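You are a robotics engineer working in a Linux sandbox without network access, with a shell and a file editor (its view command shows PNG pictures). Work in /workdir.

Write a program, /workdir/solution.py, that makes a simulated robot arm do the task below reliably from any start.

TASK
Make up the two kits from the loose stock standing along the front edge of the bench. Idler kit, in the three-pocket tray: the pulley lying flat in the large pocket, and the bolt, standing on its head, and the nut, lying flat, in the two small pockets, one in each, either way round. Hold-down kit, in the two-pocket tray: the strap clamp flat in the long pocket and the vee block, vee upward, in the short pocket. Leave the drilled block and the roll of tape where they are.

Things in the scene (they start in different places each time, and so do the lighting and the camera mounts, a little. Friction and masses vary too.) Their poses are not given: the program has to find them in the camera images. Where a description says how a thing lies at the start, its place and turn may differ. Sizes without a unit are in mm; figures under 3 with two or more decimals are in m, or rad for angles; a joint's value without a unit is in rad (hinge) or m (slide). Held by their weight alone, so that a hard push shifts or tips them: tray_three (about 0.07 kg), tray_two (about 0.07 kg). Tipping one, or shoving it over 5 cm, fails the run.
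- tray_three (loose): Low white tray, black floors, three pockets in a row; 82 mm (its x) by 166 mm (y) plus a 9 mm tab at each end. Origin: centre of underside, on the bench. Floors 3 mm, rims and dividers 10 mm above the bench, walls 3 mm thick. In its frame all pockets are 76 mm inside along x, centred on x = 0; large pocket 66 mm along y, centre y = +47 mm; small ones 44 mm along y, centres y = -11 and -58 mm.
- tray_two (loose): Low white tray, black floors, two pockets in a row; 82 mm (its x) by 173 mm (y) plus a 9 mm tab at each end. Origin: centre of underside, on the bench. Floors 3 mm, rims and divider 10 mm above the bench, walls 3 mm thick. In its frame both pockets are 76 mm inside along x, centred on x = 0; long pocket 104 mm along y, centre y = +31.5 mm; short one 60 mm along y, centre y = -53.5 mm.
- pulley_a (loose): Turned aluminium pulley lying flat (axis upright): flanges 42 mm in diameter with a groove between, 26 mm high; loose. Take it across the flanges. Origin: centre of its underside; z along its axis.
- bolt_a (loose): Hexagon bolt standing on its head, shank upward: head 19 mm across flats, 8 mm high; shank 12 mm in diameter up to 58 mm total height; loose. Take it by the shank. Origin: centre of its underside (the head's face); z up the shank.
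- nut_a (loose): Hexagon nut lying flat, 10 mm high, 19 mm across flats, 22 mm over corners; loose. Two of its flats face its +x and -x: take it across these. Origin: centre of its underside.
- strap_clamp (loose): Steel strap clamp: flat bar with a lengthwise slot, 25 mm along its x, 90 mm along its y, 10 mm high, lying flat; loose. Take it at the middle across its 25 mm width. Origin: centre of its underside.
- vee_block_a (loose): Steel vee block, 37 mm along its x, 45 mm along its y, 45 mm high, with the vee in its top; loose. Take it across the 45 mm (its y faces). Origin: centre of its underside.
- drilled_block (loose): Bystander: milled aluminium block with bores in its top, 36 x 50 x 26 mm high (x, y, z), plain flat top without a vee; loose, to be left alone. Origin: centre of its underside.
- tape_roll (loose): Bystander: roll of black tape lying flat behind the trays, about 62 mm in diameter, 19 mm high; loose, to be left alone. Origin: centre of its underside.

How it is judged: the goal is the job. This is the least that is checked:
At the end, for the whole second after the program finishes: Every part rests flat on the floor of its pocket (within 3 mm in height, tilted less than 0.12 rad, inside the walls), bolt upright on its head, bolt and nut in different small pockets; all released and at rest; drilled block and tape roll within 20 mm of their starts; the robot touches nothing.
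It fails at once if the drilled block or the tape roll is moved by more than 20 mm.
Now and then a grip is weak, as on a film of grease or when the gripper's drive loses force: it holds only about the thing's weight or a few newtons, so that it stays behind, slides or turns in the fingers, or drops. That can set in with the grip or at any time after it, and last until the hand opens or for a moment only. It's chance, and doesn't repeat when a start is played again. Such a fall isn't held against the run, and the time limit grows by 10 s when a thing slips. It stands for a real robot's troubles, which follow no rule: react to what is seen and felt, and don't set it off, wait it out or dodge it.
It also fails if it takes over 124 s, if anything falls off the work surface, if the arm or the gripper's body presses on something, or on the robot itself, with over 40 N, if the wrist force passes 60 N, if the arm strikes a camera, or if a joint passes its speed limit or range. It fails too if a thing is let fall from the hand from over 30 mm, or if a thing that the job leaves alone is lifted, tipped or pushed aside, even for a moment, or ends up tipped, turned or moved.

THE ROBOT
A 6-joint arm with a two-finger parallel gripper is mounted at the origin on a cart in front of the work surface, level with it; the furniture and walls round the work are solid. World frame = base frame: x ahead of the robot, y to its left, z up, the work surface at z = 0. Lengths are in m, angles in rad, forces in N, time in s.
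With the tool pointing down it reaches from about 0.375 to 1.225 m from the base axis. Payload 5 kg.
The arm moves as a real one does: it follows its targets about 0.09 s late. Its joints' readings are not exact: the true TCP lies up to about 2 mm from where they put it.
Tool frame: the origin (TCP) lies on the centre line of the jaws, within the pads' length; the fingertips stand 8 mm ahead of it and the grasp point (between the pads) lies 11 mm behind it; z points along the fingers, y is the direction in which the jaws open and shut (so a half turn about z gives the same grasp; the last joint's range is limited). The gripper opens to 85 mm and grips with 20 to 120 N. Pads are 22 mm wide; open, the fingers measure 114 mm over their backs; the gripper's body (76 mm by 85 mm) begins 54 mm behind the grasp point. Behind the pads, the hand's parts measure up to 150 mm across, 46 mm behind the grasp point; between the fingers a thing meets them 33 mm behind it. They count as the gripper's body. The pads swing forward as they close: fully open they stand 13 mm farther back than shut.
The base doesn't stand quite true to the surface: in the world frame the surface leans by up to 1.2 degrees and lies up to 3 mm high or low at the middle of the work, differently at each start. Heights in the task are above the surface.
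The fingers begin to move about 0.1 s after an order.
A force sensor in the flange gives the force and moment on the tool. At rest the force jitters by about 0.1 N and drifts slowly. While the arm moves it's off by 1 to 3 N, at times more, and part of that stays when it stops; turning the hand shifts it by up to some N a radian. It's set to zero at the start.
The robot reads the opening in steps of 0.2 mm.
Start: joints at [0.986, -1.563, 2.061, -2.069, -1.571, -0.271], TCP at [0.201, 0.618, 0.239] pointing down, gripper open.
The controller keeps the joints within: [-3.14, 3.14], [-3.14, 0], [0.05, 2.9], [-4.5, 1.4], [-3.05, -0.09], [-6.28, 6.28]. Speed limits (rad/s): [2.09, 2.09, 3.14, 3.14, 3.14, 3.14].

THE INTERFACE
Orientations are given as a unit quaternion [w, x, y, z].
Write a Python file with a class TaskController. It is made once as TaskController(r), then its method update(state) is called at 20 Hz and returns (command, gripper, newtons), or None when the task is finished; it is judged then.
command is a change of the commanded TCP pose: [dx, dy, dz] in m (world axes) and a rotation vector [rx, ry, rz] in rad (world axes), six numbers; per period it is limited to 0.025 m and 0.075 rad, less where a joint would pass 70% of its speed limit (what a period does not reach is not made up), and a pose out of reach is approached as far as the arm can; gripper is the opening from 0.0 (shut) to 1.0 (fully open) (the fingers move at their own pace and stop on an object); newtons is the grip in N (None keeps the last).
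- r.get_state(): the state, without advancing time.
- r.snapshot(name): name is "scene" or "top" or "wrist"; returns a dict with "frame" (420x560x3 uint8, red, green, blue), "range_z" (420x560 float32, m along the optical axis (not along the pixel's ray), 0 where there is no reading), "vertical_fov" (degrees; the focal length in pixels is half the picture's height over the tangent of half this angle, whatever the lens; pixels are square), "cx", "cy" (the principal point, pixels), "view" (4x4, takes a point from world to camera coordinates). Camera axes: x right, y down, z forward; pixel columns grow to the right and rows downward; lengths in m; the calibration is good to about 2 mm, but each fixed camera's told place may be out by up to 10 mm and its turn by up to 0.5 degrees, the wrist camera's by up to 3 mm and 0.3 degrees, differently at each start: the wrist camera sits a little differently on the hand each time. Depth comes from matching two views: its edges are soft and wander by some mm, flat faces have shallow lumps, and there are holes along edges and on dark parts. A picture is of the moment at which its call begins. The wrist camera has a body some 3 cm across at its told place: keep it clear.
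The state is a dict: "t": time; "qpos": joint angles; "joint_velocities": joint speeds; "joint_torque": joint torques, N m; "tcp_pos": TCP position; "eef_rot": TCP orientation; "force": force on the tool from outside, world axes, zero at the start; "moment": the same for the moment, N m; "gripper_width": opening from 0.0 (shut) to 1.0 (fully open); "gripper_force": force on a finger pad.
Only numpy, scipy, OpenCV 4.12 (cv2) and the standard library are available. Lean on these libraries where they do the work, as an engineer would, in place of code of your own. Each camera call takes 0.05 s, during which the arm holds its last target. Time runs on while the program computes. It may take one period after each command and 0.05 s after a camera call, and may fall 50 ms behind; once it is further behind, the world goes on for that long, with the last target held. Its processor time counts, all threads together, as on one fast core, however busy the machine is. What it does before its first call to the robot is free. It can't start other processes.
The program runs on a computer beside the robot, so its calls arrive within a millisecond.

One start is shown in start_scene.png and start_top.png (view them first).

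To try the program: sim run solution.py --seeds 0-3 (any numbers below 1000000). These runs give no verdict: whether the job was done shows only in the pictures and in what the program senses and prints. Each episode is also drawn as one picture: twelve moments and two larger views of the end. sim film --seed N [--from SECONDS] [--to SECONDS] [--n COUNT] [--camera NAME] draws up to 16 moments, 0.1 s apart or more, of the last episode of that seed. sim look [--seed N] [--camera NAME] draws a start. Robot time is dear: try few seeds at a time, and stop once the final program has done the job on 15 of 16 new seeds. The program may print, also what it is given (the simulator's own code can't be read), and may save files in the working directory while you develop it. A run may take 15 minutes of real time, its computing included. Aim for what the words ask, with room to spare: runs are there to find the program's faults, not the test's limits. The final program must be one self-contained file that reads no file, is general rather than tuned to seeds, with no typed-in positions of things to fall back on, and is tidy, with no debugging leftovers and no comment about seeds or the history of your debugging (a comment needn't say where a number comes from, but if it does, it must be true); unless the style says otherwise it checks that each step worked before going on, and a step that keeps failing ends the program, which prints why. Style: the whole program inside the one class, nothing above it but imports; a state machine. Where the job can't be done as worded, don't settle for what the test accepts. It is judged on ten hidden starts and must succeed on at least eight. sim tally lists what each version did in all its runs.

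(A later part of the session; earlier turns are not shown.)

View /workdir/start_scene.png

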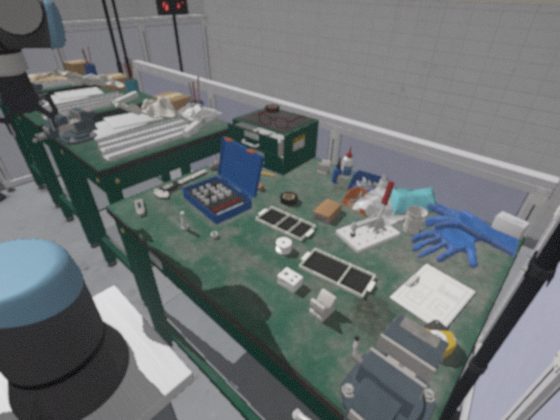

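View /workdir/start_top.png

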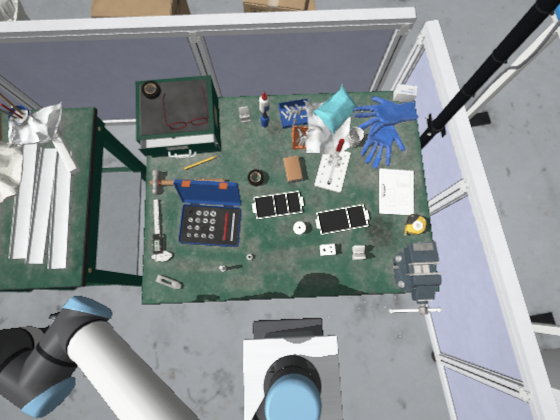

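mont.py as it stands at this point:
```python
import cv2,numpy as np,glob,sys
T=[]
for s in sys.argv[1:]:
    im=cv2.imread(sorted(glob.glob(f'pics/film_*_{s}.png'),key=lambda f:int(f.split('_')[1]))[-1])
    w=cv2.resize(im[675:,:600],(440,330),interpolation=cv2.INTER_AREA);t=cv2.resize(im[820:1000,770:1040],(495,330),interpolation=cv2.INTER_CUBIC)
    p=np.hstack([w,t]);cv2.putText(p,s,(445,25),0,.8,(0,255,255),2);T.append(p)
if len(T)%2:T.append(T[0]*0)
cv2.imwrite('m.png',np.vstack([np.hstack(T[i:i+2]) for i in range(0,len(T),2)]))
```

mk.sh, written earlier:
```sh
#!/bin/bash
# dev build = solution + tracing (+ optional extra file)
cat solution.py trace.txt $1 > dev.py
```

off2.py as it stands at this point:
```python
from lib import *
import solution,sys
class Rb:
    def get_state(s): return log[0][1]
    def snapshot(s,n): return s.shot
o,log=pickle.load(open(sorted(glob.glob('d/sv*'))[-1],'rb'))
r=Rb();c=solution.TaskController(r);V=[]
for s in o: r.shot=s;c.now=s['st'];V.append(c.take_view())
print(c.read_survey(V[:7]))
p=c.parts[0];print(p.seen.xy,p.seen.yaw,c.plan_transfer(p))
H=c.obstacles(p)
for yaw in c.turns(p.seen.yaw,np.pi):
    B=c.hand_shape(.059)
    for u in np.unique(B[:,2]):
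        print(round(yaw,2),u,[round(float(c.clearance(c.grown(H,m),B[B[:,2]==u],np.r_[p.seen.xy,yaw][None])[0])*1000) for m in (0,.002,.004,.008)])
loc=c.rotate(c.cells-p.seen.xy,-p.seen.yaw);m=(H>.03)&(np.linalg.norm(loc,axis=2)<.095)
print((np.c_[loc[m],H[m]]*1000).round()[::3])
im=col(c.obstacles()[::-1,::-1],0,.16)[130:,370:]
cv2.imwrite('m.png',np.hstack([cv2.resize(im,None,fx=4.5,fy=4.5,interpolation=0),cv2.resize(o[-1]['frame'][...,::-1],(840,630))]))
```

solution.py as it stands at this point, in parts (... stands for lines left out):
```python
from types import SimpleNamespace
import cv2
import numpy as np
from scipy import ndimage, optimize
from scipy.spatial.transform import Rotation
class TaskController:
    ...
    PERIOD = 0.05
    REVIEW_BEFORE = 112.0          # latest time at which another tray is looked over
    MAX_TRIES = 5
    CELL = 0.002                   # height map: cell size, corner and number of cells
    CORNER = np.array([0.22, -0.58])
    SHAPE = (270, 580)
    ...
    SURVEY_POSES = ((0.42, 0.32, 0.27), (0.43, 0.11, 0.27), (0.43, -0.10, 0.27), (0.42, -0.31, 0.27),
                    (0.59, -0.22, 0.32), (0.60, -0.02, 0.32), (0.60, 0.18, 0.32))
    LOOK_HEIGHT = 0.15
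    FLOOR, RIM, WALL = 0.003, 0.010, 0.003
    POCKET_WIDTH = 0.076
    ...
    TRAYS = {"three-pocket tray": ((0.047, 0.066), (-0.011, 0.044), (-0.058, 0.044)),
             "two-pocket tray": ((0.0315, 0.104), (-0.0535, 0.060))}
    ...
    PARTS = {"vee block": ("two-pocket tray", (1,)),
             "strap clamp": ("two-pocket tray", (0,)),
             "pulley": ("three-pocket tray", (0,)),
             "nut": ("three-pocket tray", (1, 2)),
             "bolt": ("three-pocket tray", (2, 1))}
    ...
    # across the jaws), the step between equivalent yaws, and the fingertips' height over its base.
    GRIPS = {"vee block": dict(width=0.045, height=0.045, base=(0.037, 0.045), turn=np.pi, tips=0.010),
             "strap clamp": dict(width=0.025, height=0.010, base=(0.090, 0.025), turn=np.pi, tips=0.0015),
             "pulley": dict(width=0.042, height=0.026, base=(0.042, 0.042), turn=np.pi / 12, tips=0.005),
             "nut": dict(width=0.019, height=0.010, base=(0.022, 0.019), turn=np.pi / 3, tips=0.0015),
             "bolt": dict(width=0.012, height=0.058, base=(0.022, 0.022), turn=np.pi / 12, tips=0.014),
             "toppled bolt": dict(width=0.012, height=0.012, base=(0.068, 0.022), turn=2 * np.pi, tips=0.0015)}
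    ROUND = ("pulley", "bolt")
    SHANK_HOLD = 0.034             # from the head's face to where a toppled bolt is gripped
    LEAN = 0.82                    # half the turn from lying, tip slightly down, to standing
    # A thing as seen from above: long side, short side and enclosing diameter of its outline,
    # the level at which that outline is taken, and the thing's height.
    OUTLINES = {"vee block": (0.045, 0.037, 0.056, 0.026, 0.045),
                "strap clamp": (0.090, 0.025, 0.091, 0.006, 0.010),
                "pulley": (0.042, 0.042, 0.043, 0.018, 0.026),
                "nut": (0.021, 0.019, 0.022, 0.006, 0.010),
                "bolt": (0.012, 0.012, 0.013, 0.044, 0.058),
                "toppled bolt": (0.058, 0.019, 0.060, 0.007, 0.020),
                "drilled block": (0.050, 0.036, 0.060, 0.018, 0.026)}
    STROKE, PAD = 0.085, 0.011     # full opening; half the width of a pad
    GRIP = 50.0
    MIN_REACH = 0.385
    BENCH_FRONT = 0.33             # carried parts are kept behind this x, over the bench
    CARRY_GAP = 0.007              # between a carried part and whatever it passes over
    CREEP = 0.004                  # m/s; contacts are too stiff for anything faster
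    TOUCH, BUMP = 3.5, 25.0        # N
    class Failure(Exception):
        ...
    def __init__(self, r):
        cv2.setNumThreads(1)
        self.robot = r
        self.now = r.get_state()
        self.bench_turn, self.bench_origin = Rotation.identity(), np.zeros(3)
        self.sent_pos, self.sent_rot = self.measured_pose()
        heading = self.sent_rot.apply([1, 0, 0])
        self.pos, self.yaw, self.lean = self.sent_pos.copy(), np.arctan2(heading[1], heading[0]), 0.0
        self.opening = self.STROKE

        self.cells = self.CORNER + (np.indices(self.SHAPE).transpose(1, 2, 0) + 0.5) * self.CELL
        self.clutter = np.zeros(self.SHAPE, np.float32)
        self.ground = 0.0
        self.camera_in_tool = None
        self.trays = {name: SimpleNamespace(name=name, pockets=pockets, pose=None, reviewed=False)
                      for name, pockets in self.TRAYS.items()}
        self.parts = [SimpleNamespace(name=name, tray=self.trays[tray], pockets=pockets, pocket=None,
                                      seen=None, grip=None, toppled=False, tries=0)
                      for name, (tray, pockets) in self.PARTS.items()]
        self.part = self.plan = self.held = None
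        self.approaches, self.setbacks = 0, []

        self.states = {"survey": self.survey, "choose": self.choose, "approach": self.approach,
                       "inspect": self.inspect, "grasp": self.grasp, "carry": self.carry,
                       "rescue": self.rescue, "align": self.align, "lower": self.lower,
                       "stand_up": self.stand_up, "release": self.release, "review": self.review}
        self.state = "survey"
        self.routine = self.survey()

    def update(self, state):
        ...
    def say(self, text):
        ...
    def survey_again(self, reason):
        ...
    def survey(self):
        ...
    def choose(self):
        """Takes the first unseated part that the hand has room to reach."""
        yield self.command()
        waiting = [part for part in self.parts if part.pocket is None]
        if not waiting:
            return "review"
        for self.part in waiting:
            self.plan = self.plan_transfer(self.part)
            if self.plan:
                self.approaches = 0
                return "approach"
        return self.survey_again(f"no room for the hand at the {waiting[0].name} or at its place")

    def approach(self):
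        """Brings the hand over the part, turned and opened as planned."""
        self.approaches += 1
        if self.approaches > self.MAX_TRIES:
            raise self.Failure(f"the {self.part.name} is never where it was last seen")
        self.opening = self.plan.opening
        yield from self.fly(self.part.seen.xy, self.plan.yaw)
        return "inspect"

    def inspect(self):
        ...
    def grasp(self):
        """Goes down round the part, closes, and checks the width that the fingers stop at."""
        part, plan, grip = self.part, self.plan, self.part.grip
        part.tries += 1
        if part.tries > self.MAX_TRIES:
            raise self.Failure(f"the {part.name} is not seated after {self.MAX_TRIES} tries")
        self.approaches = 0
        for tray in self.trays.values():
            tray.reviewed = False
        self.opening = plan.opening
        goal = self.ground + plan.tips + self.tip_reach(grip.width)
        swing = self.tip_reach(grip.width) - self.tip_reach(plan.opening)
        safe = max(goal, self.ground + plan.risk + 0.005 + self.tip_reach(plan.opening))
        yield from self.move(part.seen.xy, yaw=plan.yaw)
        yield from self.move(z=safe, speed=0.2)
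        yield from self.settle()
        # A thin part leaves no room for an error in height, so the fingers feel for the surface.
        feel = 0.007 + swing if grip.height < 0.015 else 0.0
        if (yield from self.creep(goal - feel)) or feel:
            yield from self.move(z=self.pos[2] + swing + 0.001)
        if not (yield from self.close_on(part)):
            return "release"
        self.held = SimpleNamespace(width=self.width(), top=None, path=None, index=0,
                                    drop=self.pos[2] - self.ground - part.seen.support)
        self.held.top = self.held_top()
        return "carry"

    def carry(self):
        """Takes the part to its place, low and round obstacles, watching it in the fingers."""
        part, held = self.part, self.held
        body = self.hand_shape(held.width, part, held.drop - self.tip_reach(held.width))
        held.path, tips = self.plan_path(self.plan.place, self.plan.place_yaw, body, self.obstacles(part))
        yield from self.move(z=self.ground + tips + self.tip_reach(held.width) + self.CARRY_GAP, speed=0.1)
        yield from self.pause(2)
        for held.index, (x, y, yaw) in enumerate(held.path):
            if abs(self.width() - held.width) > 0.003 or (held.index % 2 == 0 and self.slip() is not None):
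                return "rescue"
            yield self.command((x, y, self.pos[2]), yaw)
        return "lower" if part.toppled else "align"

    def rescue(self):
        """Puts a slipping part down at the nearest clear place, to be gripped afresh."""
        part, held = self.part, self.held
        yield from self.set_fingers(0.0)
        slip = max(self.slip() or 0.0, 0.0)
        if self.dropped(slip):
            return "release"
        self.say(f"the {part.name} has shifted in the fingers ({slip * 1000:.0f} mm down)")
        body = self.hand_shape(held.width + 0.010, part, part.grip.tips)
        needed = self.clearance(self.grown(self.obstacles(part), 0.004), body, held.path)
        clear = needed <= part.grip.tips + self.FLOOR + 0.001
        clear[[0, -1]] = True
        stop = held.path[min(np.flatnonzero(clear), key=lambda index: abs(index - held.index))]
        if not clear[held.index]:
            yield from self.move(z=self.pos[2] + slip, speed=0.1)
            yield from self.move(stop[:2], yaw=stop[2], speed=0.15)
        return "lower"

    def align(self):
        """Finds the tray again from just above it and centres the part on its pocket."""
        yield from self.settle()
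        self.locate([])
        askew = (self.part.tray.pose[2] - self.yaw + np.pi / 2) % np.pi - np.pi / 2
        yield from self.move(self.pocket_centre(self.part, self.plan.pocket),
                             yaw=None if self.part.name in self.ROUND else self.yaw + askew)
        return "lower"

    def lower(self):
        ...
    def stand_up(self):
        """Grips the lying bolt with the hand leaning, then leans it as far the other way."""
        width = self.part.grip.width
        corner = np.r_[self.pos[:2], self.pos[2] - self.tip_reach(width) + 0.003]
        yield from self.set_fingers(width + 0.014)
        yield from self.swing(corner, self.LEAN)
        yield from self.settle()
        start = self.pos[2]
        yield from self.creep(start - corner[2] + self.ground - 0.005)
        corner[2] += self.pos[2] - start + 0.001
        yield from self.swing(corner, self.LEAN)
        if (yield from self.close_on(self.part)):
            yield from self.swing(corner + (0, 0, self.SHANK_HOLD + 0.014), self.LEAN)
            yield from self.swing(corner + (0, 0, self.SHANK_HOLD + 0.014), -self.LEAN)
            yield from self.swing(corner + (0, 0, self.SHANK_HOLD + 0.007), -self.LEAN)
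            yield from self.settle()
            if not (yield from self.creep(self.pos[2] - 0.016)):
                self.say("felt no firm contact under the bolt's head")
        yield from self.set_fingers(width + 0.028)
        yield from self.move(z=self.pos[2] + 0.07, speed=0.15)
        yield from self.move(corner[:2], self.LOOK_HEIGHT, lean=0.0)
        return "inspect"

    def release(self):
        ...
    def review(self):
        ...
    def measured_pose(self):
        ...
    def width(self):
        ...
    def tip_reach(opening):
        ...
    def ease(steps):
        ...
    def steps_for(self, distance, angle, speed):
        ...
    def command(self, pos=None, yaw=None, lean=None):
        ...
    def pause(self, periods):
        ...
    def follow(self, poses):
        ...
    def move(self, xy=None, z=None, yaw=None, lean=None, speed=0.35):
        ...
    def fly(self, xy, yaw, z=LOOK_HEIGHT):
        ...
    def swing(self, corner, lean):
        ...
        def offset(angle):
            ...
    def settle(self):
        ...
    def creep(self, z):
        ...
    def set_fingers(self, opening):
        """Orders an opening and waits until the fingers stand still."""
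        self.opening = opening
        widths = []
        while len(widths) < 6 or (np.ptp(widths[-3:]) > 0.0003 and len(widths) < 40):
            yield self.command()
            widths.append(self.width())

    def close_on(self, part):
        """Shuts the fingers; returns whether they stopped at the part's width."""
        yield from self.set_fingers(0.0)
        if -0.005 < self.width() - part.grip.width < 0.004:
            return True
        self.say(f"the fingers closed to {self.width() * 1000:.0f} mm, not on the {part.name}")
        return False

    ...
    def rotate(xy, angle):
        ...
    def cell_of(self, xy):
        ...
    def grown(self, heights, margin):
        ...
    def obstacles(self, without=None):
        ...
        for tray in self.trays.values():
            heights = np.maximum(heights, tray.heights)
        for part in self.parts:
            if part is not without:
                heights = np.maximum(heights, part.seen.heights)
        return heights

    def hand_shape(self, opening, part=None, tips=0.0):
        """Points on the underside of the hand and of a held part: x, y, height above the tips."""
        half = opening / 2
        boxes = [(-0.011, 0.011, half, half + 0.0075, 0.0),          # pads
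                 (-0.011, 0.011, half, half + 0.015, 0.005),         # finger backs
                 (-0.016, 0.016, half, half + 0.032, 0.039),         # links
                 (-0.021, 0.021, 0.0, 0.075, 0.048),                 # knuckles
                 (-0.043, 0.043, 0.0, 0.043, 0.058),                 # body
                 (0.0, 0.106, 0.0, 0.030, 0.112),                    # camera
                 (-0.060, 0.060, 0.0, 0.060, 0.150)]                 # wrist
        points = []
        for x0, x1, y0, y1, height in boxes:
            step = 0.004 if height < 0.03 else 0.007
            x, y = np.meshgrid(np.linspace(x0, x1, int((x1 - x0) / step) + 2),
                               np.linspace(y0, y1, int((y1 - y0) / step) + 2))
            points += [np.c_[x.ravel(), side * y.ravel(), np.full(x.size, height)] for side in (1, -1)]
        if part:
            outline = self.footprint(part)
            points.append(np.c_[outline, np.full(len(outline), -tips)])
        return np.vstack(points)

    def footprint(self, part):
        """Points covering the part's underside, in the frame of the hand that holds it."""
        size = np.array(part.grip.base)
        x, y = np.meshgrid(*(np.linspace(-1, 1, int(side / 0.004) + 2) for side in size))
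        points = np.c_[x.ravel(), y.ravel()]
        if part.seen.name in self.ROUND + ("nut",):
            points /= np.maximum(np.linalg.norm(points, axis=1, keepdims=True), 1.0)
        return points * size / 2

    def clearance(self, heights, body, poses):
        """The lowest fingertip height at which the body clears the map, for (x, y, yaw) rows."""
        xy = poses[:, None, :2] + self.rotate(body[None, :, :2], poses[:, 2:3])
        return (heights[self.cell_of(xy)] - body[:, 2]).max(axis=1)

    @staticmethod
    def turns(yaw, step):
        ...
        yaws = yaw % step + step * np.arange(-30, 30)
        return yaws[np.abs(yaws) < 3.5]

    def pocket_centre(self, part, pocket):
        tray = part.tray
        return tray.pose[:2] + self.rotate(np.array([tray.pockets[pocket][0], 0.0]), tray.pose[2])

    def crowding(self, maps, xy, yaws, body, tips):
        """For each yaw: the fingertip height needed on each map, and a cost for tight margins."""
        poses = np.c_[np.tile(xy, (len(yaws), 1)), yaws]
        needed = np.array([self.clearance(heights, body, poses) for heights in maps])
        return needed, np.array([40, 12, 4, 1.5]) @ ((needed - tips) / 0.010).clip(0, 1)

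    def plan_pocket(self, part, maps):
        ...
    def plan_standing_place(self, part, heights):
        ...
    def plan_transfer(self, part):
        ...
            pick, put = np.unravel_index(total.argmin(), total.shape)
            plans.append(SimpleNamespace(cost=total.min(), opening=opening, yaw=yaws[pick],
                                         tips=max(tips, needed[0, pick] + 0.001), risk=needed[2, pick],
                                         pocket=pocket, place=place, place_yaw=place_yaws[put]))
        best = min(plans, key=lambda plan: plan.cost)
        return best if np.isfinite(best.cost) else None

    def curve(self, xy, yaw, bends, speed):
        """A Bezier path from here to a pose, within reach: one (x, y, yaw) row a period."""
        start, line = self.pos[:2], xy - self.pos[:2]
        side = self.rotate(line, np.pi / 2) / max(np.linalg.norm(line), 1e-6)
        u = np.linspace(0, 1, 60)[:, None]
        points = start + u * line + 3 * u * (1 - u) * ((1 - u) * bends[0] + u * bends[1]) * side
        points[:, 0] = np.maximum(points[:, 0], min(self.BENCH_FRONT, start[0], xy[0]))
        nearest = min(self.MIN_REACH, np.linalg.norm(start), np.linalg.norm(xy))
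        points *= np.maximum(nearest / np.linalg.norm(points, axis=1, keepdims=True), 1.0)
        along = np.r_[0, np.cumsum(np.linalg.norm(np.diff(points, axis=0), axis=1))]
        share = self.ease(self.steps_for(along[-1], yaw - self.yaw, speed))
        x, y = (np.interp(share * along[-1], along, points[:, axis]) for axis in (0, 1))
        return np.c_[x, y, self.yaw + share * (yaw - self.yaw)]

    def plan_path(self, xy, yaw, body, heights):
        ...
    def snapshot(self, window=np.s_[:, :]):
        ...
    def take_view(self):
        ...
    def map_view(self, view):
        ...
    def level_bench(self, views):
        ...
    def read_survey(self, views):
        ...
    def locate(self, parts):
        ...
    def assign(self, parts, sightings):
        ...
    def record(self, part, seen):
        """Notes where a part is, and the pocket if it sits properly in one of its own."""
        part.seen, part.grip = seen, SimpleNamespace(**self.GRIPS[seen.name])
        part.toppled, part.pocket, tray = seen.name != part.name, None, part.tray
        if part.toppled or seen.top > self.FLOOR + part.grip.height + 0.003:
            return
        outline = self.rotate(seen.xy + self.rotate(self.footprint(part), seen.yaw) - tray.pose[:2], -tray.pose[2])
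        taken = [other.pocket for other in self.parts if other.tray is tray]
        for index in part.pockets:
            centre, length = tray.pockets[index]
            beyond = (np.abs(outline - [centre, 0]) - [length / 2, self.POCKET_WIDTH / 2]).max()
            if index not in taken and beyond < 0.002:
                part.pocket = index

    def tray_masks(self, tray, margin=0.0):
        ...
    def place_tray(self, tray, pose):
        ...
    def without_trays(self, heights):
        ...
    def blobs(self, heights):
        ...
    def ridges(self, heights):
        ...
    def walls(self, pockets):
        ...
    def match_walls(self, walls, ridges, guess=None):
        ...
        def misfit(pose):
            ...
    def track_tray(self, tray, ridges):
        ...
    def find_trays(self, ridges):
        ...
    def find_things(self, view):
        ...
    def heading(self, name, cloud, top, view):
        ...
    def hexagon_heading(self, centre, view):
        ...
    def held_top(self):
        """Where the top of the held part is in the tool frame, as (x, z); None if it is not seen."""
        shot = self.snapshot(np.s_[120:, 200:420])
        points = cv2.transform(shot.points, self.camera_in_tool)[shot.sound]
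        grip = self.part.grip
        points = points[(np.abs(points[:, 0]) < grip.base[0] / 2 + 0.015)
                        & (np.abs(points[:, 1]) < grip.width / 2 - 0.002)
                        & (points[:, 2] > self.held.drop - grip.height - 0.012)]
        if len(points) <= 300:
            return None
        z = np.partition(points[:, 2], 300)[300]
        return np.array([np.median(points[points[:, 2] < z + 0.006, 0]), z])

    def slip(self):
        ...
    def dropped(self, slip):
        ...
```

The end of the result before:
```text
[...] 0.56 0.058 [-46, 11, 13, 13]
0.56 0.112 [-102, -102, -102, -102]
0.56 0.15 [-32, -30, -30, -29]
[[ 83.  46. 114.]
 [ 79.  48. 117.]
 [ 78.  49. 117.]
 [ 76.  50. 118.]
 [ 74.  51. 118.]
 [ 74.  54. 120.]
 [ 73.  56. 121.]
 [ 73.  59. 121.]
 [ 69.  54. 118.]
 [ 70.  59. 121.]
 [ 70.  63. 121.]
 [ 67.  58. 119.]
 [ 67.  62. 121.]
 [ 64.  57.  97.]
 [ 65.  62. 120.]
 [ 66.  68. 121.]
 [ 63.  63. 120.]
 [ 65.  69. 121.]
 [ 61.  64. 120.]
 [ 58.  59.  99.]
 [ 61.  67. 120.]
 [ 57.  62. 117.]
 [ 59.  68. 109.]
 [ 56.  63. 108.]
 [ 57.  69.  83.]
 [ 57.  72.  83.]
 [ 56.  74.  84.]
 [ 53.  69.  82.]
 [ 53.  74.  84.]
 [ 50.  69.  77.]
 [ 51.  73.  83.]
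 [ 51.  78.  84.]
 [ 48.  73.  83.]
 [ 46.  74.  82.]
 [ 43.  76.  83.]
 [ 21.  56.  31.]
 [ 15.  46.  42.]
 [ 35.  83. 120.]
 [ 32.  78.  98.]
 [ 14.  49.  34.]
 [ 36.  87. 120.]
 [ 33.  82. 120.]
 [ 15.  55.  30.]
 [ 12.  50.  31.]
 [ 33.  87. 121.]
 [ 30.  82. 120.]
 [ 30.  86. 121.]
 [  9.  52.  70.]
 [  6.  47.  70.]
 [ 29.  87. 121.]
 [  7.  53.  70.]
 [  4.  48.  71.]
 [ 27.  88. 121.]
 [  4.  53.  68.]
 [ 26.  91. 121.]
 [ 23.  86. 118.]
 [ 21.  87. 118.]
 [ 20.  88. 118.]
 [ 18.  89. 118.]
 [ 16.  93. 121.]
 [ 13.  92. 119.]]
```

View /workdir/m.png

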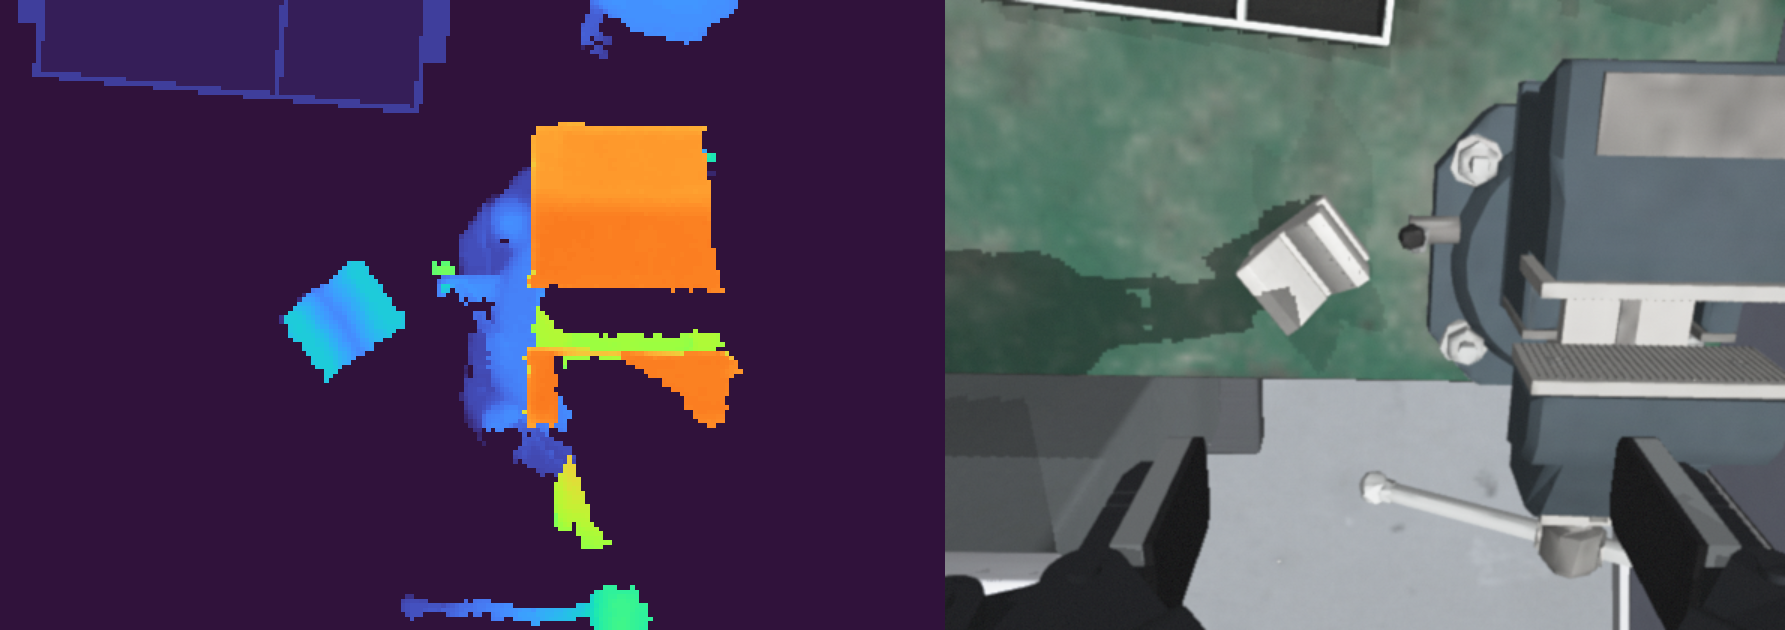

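```bash
cd /workdir; python3 - <<'E'
s=open('/workdir/solution.py').read()
def rep(a,b,n=1):
    global s
    assert s.count(a)==n,(s.count(a),a)
    s=s.replace(a,b)
def between(a,b,new):
    global s
    i=s.index(a);j=s.index(b,i);s=s[:i]+new+s[j:]
rep('''    ROUND = ("pulley", "bolt")
''','''    # Changes to a grip, for use only when the usual one is walled in: `twist` turns the hand,
    # and `offset` is where the part's centre then lies along the pads.
    SPARE_GRIPS = {"vee block": (dict(width=0.037, base=(0.045, 0.037), twist=np.pi / 2),),
                   "strap clamp": (dict(offset=0.020), dict(offset=-0.020)),
                   "nut": (dict(offset=0.006), dict(offset=-0.006))}
    CRAMPED = 12.0                 # a plan that costs more brings the hand within a few mm of something
    ROUND = ("pulley", "bolt")
''')
rep("seen=None, grip=None, toppled","seen=None, toppled")
between('''        """Takes the first unseated part''',"    def approach(",'''        """Takes the first unseated part with room round it, or else the least cramped one."""
        yield self.command()
        waiting = [part for part in self.parts if part.pocket is None]
        if not waiting:
            return "review"
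        options = [(part, plan) for part in waiting if (plan := self.plan_transfer(part))]
        if not options:
            return self.survey_again(f"no room for the hand at the {waiting[0].name} or at its place")
        self.part, self.plan = min(options, key=lambda option: max(option[1].cost, self.CRAMPED))
        self.approaches = 0
        return "approach"

''')
rep("part, plan, grip = self.part, self.plan, self.part.grip","part, plan, grip = self.part, self.plan, self.plan.grip")
rep('''        self.opening = plan.opening
        goal''','''        if grip.twist or grip.offset:
            self.say(f"the usual grip on the {part.name} is walled in; using a spare one")
        self.opening = plan.opening
        goal''')
rep("yield from self.move(part.seen.xy, yaw=plan.yaw)","yield from self.move(self.hand_over(part.seen.xy, plan.yaw, grip), yaw=plan.yaw)")
rep("self.close_on(part)","self.close_on_part()")
rep("self.close_on(self.part)","self.close_on_part()")
rep("def close_on(self, part):","def close_on_part(self):")
rep("self.width() - part.grip.width <","self.width() - self.plan.grip.width <")
rep("not on the {part.name}","not on the {self.part.name}")
rep("self.hand_shape(held.width, part, held.drop","self.hand_shape(held.width, self.plan.grip, held.drop")
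rep('''        part, held = self.part, self.held
        yield from self.set_fingers(0.0)''','''        part, held, grip = self.part, self.held, self.plan.grip
        yield from self.set_fingers(0.0)''')
rep("self.hand_shape(held.width + 0.010, part, part.grip.tips)","self.hand_shape(held.width + 0.010, grip, grip.tips)")
rep("needed <= part.grip.tips +","needed <= grip.tips +")
between("        askew = (",'        return "lower"','''        askew = (self.part.tray.pose[2] - self.yaw + np.pi / 2) % np.pi - np.pi / 2
        yaw = self.yaw if self.part.name in self.ROUND else self.yaw + askew
        centre = self.pocket_centre(self.part, self.plan.pocket)
        yield from self.move(self.hand_over(centre, yaw, self.plan.grip), yaw=yaw)
''')
s=s.replace("self.part.grip","self.plan.grip")
rep("def hand_shape(self, opening, part=None, tips=0.0):","def hand_shape(self, opening, grip=None, tips=0.0):")
rep('''        if part:
            outline = self.footprint(part)''','''        if grip:
            outline = self.footprint(grip)''')
between("    def footprint(","    def clearance(",'''    def grip_for(self, name, **changes):
        grip = dict(self.GRIPS[name], twist=0.0, offset=0.0, rounded=name in self.ROUND + ("nut",))
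        return SimpleNamespace(**{**grip, **changes})

    def hand_over(self, centre, yaw, grip):
        """Where the TCP is when the gripped part's centre is at the given point."""
        return centre - self.rotate(np.array([grip.offset, 0.0]), yaw)

    @staticmethod
    def footprint(grip):
        """Points covering a part's underside, in the frame of the hand that holds it."""
        size = np.array(grip.base)
        x, y = np.meshgrid(*(np.linspace(-1, 1, int(side / 0.004) + 2) for side in size))
        points = np.c_[x.ravel(), y.ravel()]
        if grip.rounded:
            points /= np.maximum(np.linalg.norm(points, axis=1, keepdims=True), 1.0)
        return points * size / 2 + (grip.offset, 0.0)

''')
between("    def crowding(","    def curve(",'''    def crowding(self, maps, centre, yaws, grip, opening, tips):
        """For each yaw: the fingertip height needed on each map, and a cost for tight margins."""
        poses = np.c_[self.hand_over(centre, yaws, grip), yaws]
        body = self.hand_shape(opening)
        needed = np.array([self.clearance(heights, body, poses) for heights in maps])
        return needed, np.array([40, 12, 4, 1.5]) @ ((needed - tips) / 0.010).clip(0, 1)

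    def plan_pocket(self, part, grip, maps):
        """The part's free pocket, its centre, and the yaws and costs of setting the part in it."""
        kit = [other for other in self.parts if other is not part and other.tray is part.tray]
        pocket = min(part.pockets, key=lambda index: sum(
            np.linalg.norm(other.seen.xy - self.pocket_centre(part, index)) < 0.03 for other in kit))
        centre, tips = self.pocket_centre(part, pocket), self.FLOOR + grip.tips
        yaws = self.turns(part.tray.pose[2], grip.turn if part.name in self.ROUND else np.pi)
        needed, costs = self.crowding(maps, centre, yaws, grip, grip.width + 0.006, tips)
        return pocket, centre, yaws, np.where(needed[0] > tips + 0.003, np.inf, costs)

    def plan_standing_place(self, part, grip, heights):
        """The nearest bare spot, mid-bench, with room to lean the hand both ways round the base."""
        hand = self.hand_shape(grip.width + 0.028)[::3]
        x, y, up = np.vstack([hand + (self.PAD, 0, rise) for rise in np.arange(0, 0.19, 0.015)]).T
        body = np.vstack([np.c_[x * np.cos(lean) - up * np.sin(lean), y, x * np.sin(lean) + up * np.cos(lean) + lift]
                          for lean, lift in ((self.LEAN, 0.0), (-self.LEAN, self.SHANK_HOLD - 0.005))]
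                         + [self.hand_shape(grip.width + 0.014, grip)])
        spots = np.mgrid[0.40:0.57:0.02, -0.14:0.15:0.02].reshape(2, -1).T
        for spot in sorted(spots, key=lambda spot: np.linalg.norm(spot - part.seen.xy)):
            yaws = np.arctan2(spot[1], spot[0]) + np.array([np.pi / 2, -np.pi / 2])
            free = self.clearance(heights, body, np.c_[[spot, spot], yaws]) < 0.001
            if free.any():
                break
        return None, spot, yaws, np.where(free, 0.0, np.inf)

    def plans_with(self, part, grip, maps, handicap):
        """The best pick and place with one grip, for a wide and for a narrow opening."""
        pocket, centre, place_yaws, place_costs = (self.plan_standing_place(part, grip, maps[2]) if part.toppled
                                                   else self.plan_pocket(part, grip, maps))
        tips = part.seen.support + grip.tips
        highest = max(tips + 0.002, part.seen.top - (0.011 if part.toppled else 0.4 * grip.height))
        if grip.twist:
            highest = tips + 0.008     # the pads must reach the solid metal below the vee
        yaws = self.turns(part.seen.yaw + grip.twist, grip.turn)
        for play, penalty in ((0.024, 0.0), (0.014, 2.5)):
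            opening = grip.width + play
            needed, costs = self.crowding(maps, part.seen.xy, yaws, grip, opening, tips)
            costs[needed[0] > highest] = np.inf
            total = ((costs + 0.5 * np.abs(yaws - self.yaw) + 0.1 * np.abs(yaws))[:, None]
                     + place_costs + 0.4 * np.abs(place_yaws - yaws[:, None]))
            pick, put = np.unravel_index(total.argmin(), total.shape)
            yield SimpleNamespace(cost=total.min() + penalty + handicap, grip=grip, opening=opening, yaw=yaws[pick],
                                  tips=max(tips, needed[0, pick] + 0.001), risk=needed[2, pick], pocket=pocket,
                                  place=self.hand_over(centre, place_yaws[put], grip), place_yaw=place_yaws[put])

    def plan_transfer(self, part):
        """Chooses where the part goes, and how the hand takes it there; None if there is no room."""
        heights, name = self.obstacles(part), part.seen.name
        maps = [self.grown(heights, margin) for margin in (0.002, 0.004, 0.008, 0.014)]
        plans = list(self.plans_with(part, self.grip_for(name), maps, 0.0))
        if min(plan.cost for plan in plans) > self.CRAMPED:
            for changes in self.SPARE_GRIPS.get(name, ()):
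                plans += self.plans_with(part, self.grip_for(name, **changes), maps, self.CRAMPED)
        best = min(plans, key=lambda plan: plan.cost)
        return best if np.isfinite(best.cost) else None

''')
rep('''        part.seen, part.grip = seen, SimpleNamespace(**self.GRIPS[seen.name])
        part.toppled, part.pocket, tray = seen.name != part.name, None, part.tray
        if part.toppled or seen.top > self.FLOOR + part.grip.height + 0.003:''','''        part.seen, part.toppled, part.pocket = seen, seen.name != part.name, None
        grip, tray = self.grip_for(seen.name), part.tray
        if part.toppled or seen.top > self.FLOOR + grip.height + 0.003:''')
rep("self.footprint(part), seen.yaw","self.footprint(grip), seen.yaw")
rep("(np.abs(points[:, 0]) < grip.base[0]","(np.abs(points[:, 0] - grip.offset) < grip.base[0]")
assert 'part.grip' not in s
open('/workdir/solution.py','w').write(s)
E
sed -i 's/s.part.grip.width/s.plan.grip.width/' inj.txt
sed -i 's/yaw {s.plan.yaw:.2f}>{s.plan.place_yaw:.2f} cost {s.plan.cost:.1f}//' trace.txt
python3 off2.py | head -2; awk 'length>120' solution.py
cat > force.txt <<'E'

Traced = TaskController
class TaskController(Traced):
    def plans_with(s, part, grip, maps, handicap):
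        if part.name in ('nut', 'strap clamp') and not handicap: handicap = 50
        return super().plans_with(part, grip, maps, handicap)
E
./mk.sh force.txt; sim run dev.py --seeds 207 | cut -c1-330
```

```text
[]
[ 0.3586 -0.3122] -2.577898783825584 namespace(cost=np.float64(16.94963954707963), grip=namespace(width=0.037, height=0.045, base=(0.045, 0.037), turn=3.141592653589793, tips=0.01, twist=1.5707963267948966, offset=0.0, rounded=False), opening=0.061, yaw=np.float64(2.134490196559106), tips=0.01, risk=np.float64(0.013299910545349118), pocket=1, place=array([ 0.4934, -0.3177]), place_yaw=np.float64(1.4744990977922545))
seed 207: ran (74.41 s, 0.46 s of it while the program computed)
  peaks (forces smoothed over 0.04 s; joint_speed as a share of its limit): {'wrist_N': 23.02, 'joint_speed': 0.44}
  printed:
         survey@0.0 0.58 0.58 0.45 0.48 0.48 0.52 0.41 0.43 0.55 0.48 choose@8.4
         approach@9.0 inspect@10.0 grasp@10.2 [pulley [ 0.503  -0.0727] top 26.5 doubt 5.3 ] creep(False,-0.0) carry@12.1
    [ 19.4 s] the pulley is seated
         align@14.3 z28 w39.8 gf50 tray(0.43,[ -2.4  -5.7 -12.4]) lower@14.7 creep(True,7.0) release@18.0 tops n14/14 ref[  2.  -14.4] lo[-0.2  0. ] hi[0.3 0.1] inspect@19.2 tray(0.62,[-0.4  0.1 11.7]) choose@19.4 [pulley [0.6256 0.0611] top 29.4 doubt 5.0 ] off [-0.5 -2. ]
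         approach@19.5 inspect@21.0 grasp@21.1 [bolt [0.3996 0.271 ] top 58.1 doubt 7.0 ] creep(False,0.0) carry@23.0
    [ 32.2 s] the bolt is seated
         align@27.2 z39 w10.6 gf49 tray(0.27,[ 2.1 -1.5  4.2]) lower@27.5 creep(True,6.8) release@30.9 tops n27/27 ref[  2.1 -35.1] lo[-0.3  0. ] hi[0.1 0.1] inspect@32.0 tray(0.46,[  0.3   1.4 -16. ]) choose@32.2 [bolt [ 0.6281 -0.0444] top 60.9 doubt 3.9 ] off [-0.9 -1.6]
    [ 33.9 s] the usual grip on the strap clamp is walled in; using a spare one
         approach@32.3 inspect@33.7 []
         grasp@33.9 [strap clamp [0.4657 0.0817] top 10.7 doubt 1.4 ] creep(True,4.5) carry@37.7
    [ 46.0 s] the strap clamp is seated
         align@41.0 z24 w23.3 gf49 tray(0.40,[ -2.6  -8.  -17.8]) lower@41.3 creep(True,7.2) release@44.6 tops n21/21 ref[33.5 -1.8] lo[0. 0.] hi[0.6 0.1] inspect@45.8 tray(0.60,[-0.   0.9  1.1]) choose@46.0 [strap clamp [ 0.5003 -0.2408] top 13.5 doubt 1.0 ] off [-0.5 -0.9]
    [ 48.0 s] the usual grip on the nut is walled in; using a spare one
         approach@46.1 inspect@47.9 []
         grasp@48.0 [nut [0.3551 0.2255] top 10.5 doubt 3.1 ] creep(True,4.7) carry@51.7
    [ 60.5 s] the nut is seated
         align@55.5 z24 w16.6 gf49 tray(0.45,[-1.2 -0.5 23.1]) lower@55.8 creep(True,6.8) release@59.2 tops n24/24 ref[ 7.8 -1.6] lo[-1.9  0. ] hi[0.6 0.2] inspect@60.3 tray(0.67,[  0.2   0.5 -23. ]) choose@60.5 [nut [0.626  0.0031] top 13.2 doubt 3.0 ] off [-0.4 -0.5]
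    [ 62.4 s] the usual grip on the vee block is walled in; using a spare one
         approach@60.6 inspect@62.2 []
         grasp@62.4 [vee block [ 0.3569 -0.3184] top 45.2 doubt 4.2 ] creep(False,0.0) carry@64.3
    [ 70.8 s] the vee block is seated
         align@66.4 z55 w34.9 gf53 tray(0.25,[ 2.8 -2.  -7.1]) lower@66.8 creep(True,10.6) release@69.5 tops n11/11 ref[-12.2 -23.4] lo[-0.8  0. ] hi[0.1 2.4] inspect@70.6 tray(0.58,[-0.3  1.6  4.3]) choose@70.8 [vee block [ 0.493  -0.3278] top 48.2 doubt 3.0 ] off [-2.6 -1. ]
    [ 73.1 s] both kits are made up
         review@70.9 [vee block [ 0.493  -0.3278] top 48.2 doubt 3.0 ] off [-2.6 -1. ] tray(0.71,[-1.1  0.6  0.2]) tray(0.73,[-0.7  0.4 11.7]) done@73.1
seed 207 drawn, picture: /workdir/pics/film_37_207.png
1 run
```

```bash
cd /workdir; md5sum solution.py; sim run solution.py --seeds 300-307 | tee run_b.txt | grep -v -E "is seated|printed|drawn"; python3 mont.py 207 $(seq 300 307)
```

View /workdir/m.png

```text
2208528f6adcdf5d2ac0302df12ef105  solution.py
seed 300: ran (86.93 s, 0.38 s of it while the program computed)
  peaks (forces smoothed over 0.04 s; joint_speed as a share of its limit): {'wrist_N': 24.06, 'joint_speed': 0.42}
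    [ 12.9 s] the vee block has shifted in the fingers (17 mm down)
    [ 14.0 s] felt no firm contact under the vee block
    [ 66.4 s] the strap clamp has shifted in the fingers (4 mm down)
    [ 85.6 s] both kits are made up
seed 301: ran (75.33 s, 0.72 s of it while the program computed)
  peaks (forces smoothed over 0.04 s; joint_speed as a share of its limit): {'wrist_N': 16.05, 'joint_speed': 0.41}
    [ 55.7 s] no room for the hand at the nut or at its place; surveying again
    [ 65.9 s] no room for the hand at the nut or at its place; surveying again
    [ 74.0 s] giving up in state 'choose': no room for the hand at the nut or at its place
seed 302: ran (79.04 s, 0.69 s of it while the program computed)
  peaks (forces smoothed over 0.04 s; joint_speed as a share of its limit): {'wrist_N': 22.12, 'joint_speed': 0.42}
    [ 77.7 s] both kits are made up
seed 303: ran (68.46 s, 0.56 s of it while the program computed)
  peaks (forces smoothed over 0.04 s; joint_speed as a share of its limit): {'wrist_N': 32.45, 'joint_speed': 0.62}
    [ 67.1 s] both kits are made up
seed 304: ran (74.1 s, 0.5 s of it while the program computed)
  peaks (forces smoothed over 0.04 s; joint_speed as a share of its limit): {'wrist_N': 15.87, 'joint_speed': 0.43}
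    [ 72.8 s] both kits are made up
seed 305: ran (73.63 s, 0.78 s of it while the program computed)
  peaks (forces smoothed over 0.04 s; joint_speed as a share of its limit): {'wrist_N': 18.27, 'joint_speed': 0.53}
    [ 72.3 s] both kits are made up
seed 306: ran (91.23 s, 1.03 s of it while the program computed)
  peaks (forces smoothed over 0.04 s; joint_speed as a share of its limit): {'wrist_N': 28.81, 'joint_speed': 0.52}
    [ 68.1 s] the bolt is not in sight; surveying again
    [ 89.9 s] both kits are made up
seed 307: ran (71.6 s, 0.45 s of it while the program computed)
  peaks (forces smoothed over 0.04 s; joint_speed as a share of its limit): {'wrist_N': 19.57, 'joint_speed': 0.51}
    [ 70.2 s] both kits are made up
8 run
```

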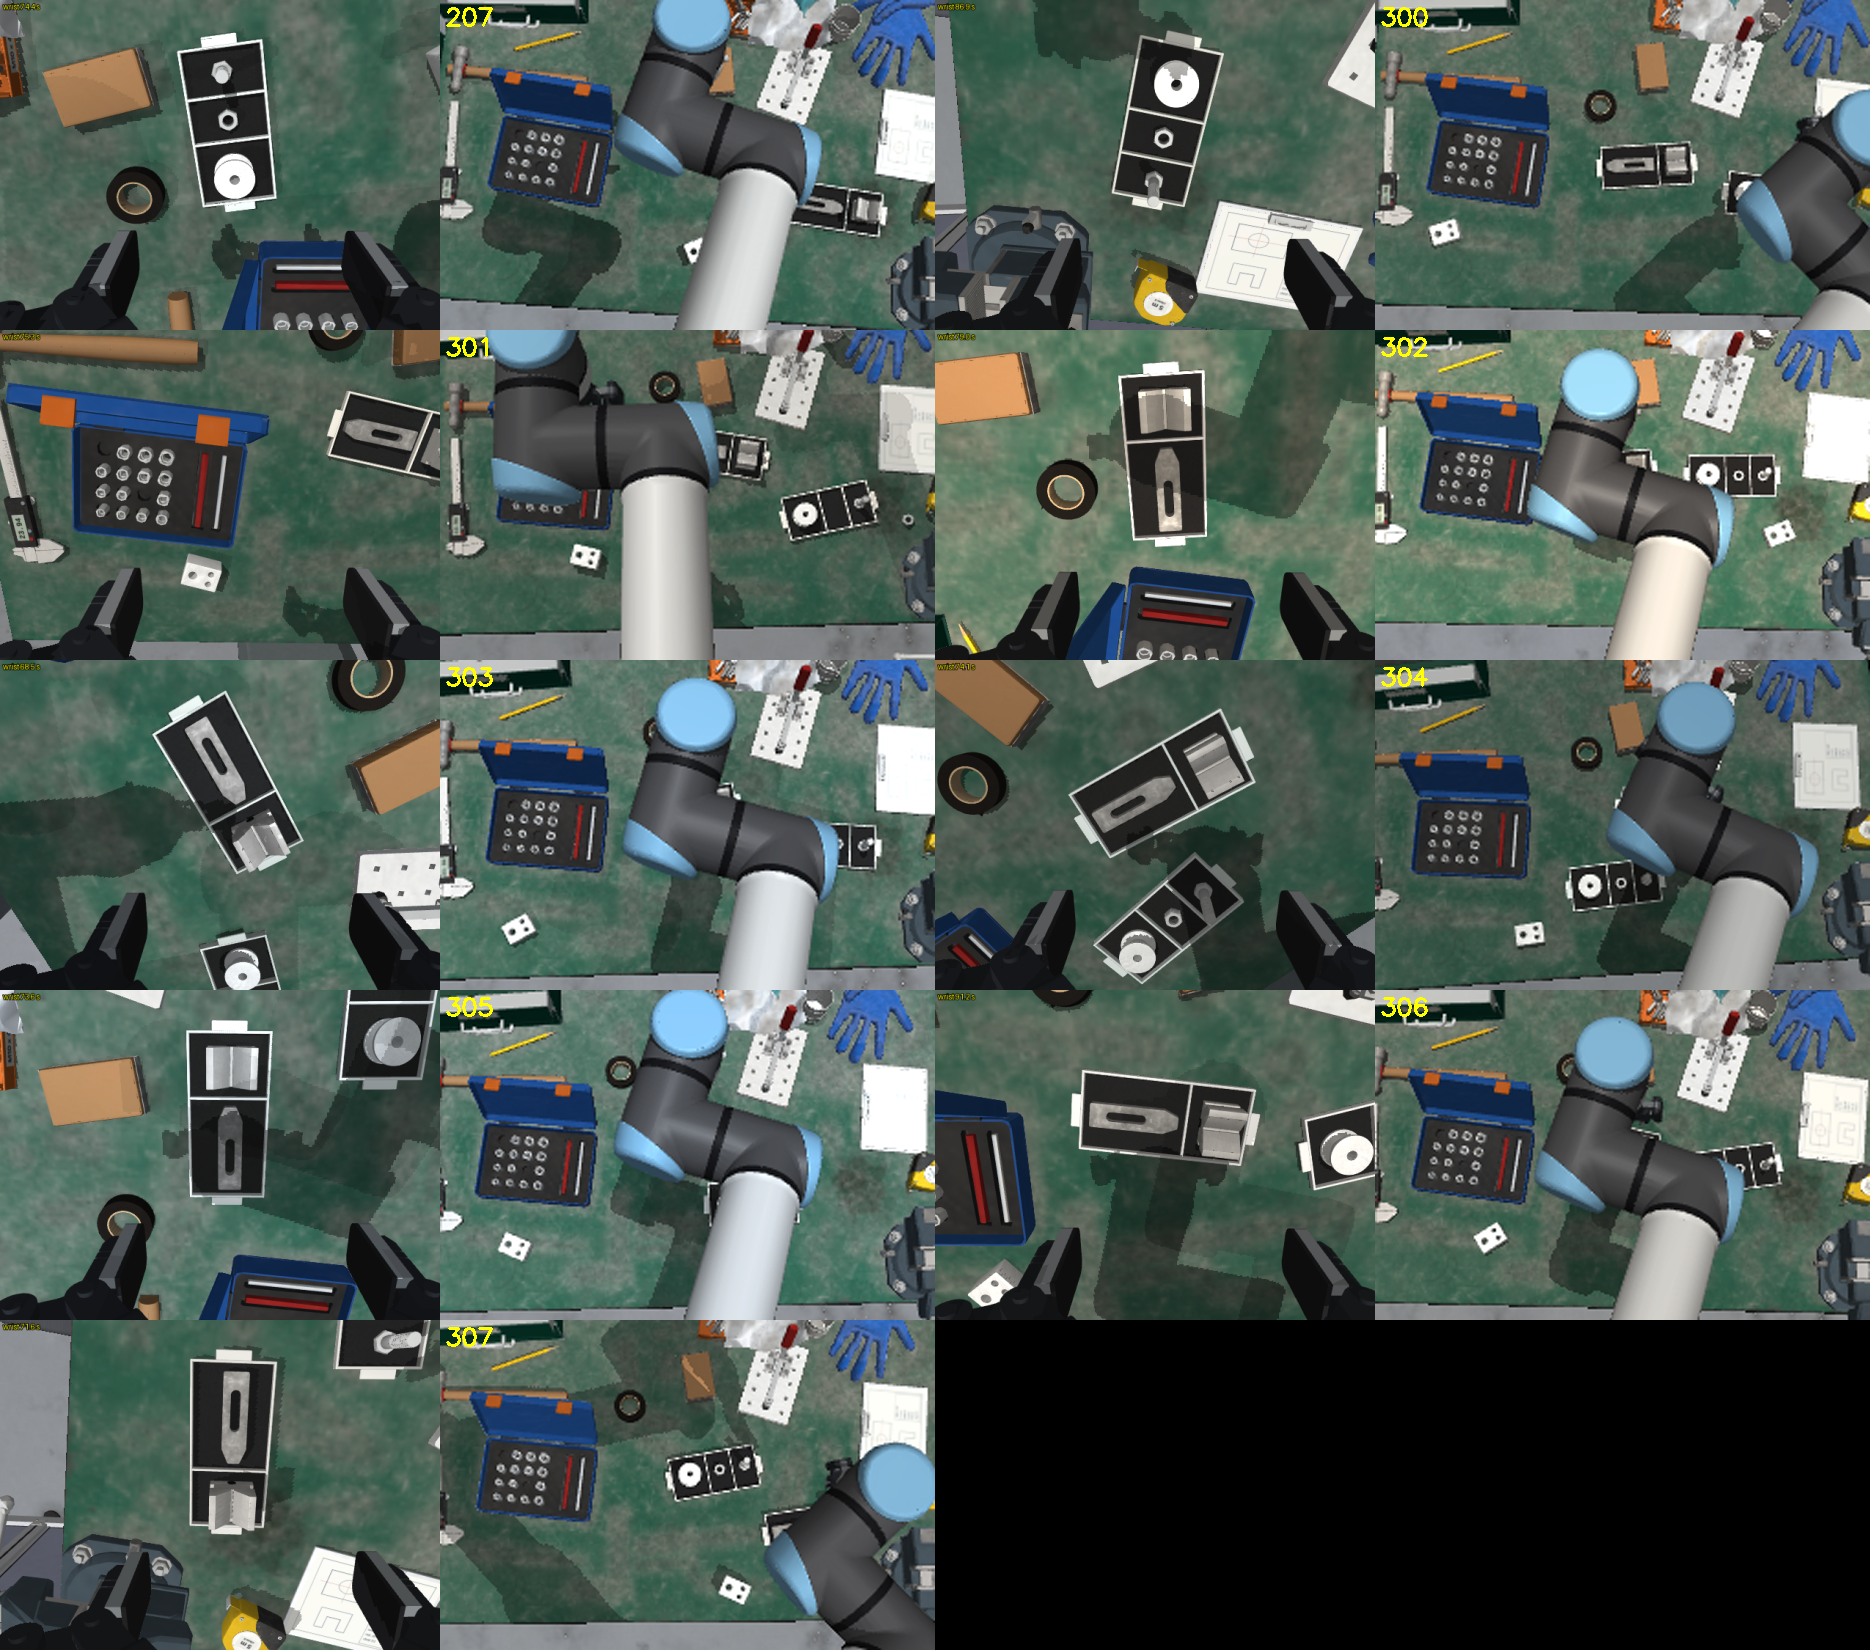

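```bash
cd /workdir; grep -A9 "seed 306" run_b.txt | head -12; sim film --seed 306 --from 58 --to 69 --n 12 --camera wrist; sed -i 's/v = s.parts\[0\]/v = s.parts[3]/; s/(0, -.04)/(0, 0)/' dump.txt; ./mk.sh dump.txt; sim run dev.py --seeds 301 | head -2
sed -i 's/c.parts\[0\]/c.parts[3]/; s/np.pi):/np.pi\/3):/; s/hand_shape(.059)/hand_shape(.033)/; /^loc=/d; /^print((np.c_/d; s/\[130:,370:\]/[70:210,370:]/' off2.py
python3 - <<'E'
s=open('/workdir/off2.py').read()
a=s.index("    for u in np.unique");b=s.index("im=col")
s=s[:a]+"    print(round(yaw,2),[[round(float(c.clearance(c.grown(H,m),B[B[:,2]==u],np.r_[p.seen.xy,yaw][None])[0])*1000) for m in (0,.002,.008)] for u in np.unique(B[:,2])])\n"+s[b:]
open('/workdir/off2.py','w').write(s)
E
python3 off2.py; cp $(ls -t pics/part_*_306.png | head -1) m2.png
```

View /workdir/m.png

View /workdir/m2.png

```text
seed 306: ran (91.23 s, 1.03 s of it while the program computed)
  peaks (forces smoothed over 0.04 s; joint_speed as a share of its limit): {'wrist_N': 28.81, 'joint_speed': 0.52}
  printed:
    [ 22.3 s] the vee block is seated
    [ 38.7 s] the strap clamp is seated
    [ 49.9 s] the pulley is seated
    [ 63.5 s] the nut is seated
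    [ 68.1 s] the bolt is not in sight; surveying again
    [ 87.9 s] the bolt is seated
    [ 89.9 s] both kits are made up
--
seed 306 drawn, picture: /workdir/pics/film_45_306.png
picture: /workdir/pics/part_3_306.png
seed 301: ran (12.55 s, 0.4 s of it while the program computed)
  peaks (forces smoothed over 0.04 s; joint_speed as a share of its limit): {'wrist_N': 1.84, 'joint_speed': 0.39}
[]
[ 0.4687 -0.388 ] 1.7885104 None
-3.45 [[0, 0, 16], [-5, -5, 106], [73, 75, 76], [67, 67, 68], [57, 57, 59], [6, 8, 9], [-29, -29, -29]]
-2.4 [[0, 0, 17], [12, 12, 12], [-9, -9, -9], [-17, -17, 61], [57, 57, 58], [9, 9, 9], [-30, -29, -29]]
-1.35 [[0, 0, 112], [107, 107, 109], [76, 76, 77], [73, 73, 74], [57, 58, 58], [-80, 0, 3], [-35, -34, -30]]
-0.31 [[0, 0, 16], [-5, -5, 106], [73, 75, 76], [67, 67, 68], [57, 57, 59], [-81, -81, -81], [-29, -29, -29]]
0.74 [[0, 0, 17], [12, 12, 12], [-9, -9, -9], [-17, -17, 61], [57, 57, 58], [-102, -102, -102], [-30, -29, -29]]
1.79 [[0, 0, 112], [107, 107, 109], [76, 76, 77], [73, 73, 74], [57, 58, 58], [-102, -102, 1], [-35, -34, -30]]
2.84 [[0, 0, 16], [-5, -5, 106], [73, 75, 76], [67, 67, 68], [57, 57, 59], [6, 8, 9], [-29, -29, -29]]
```

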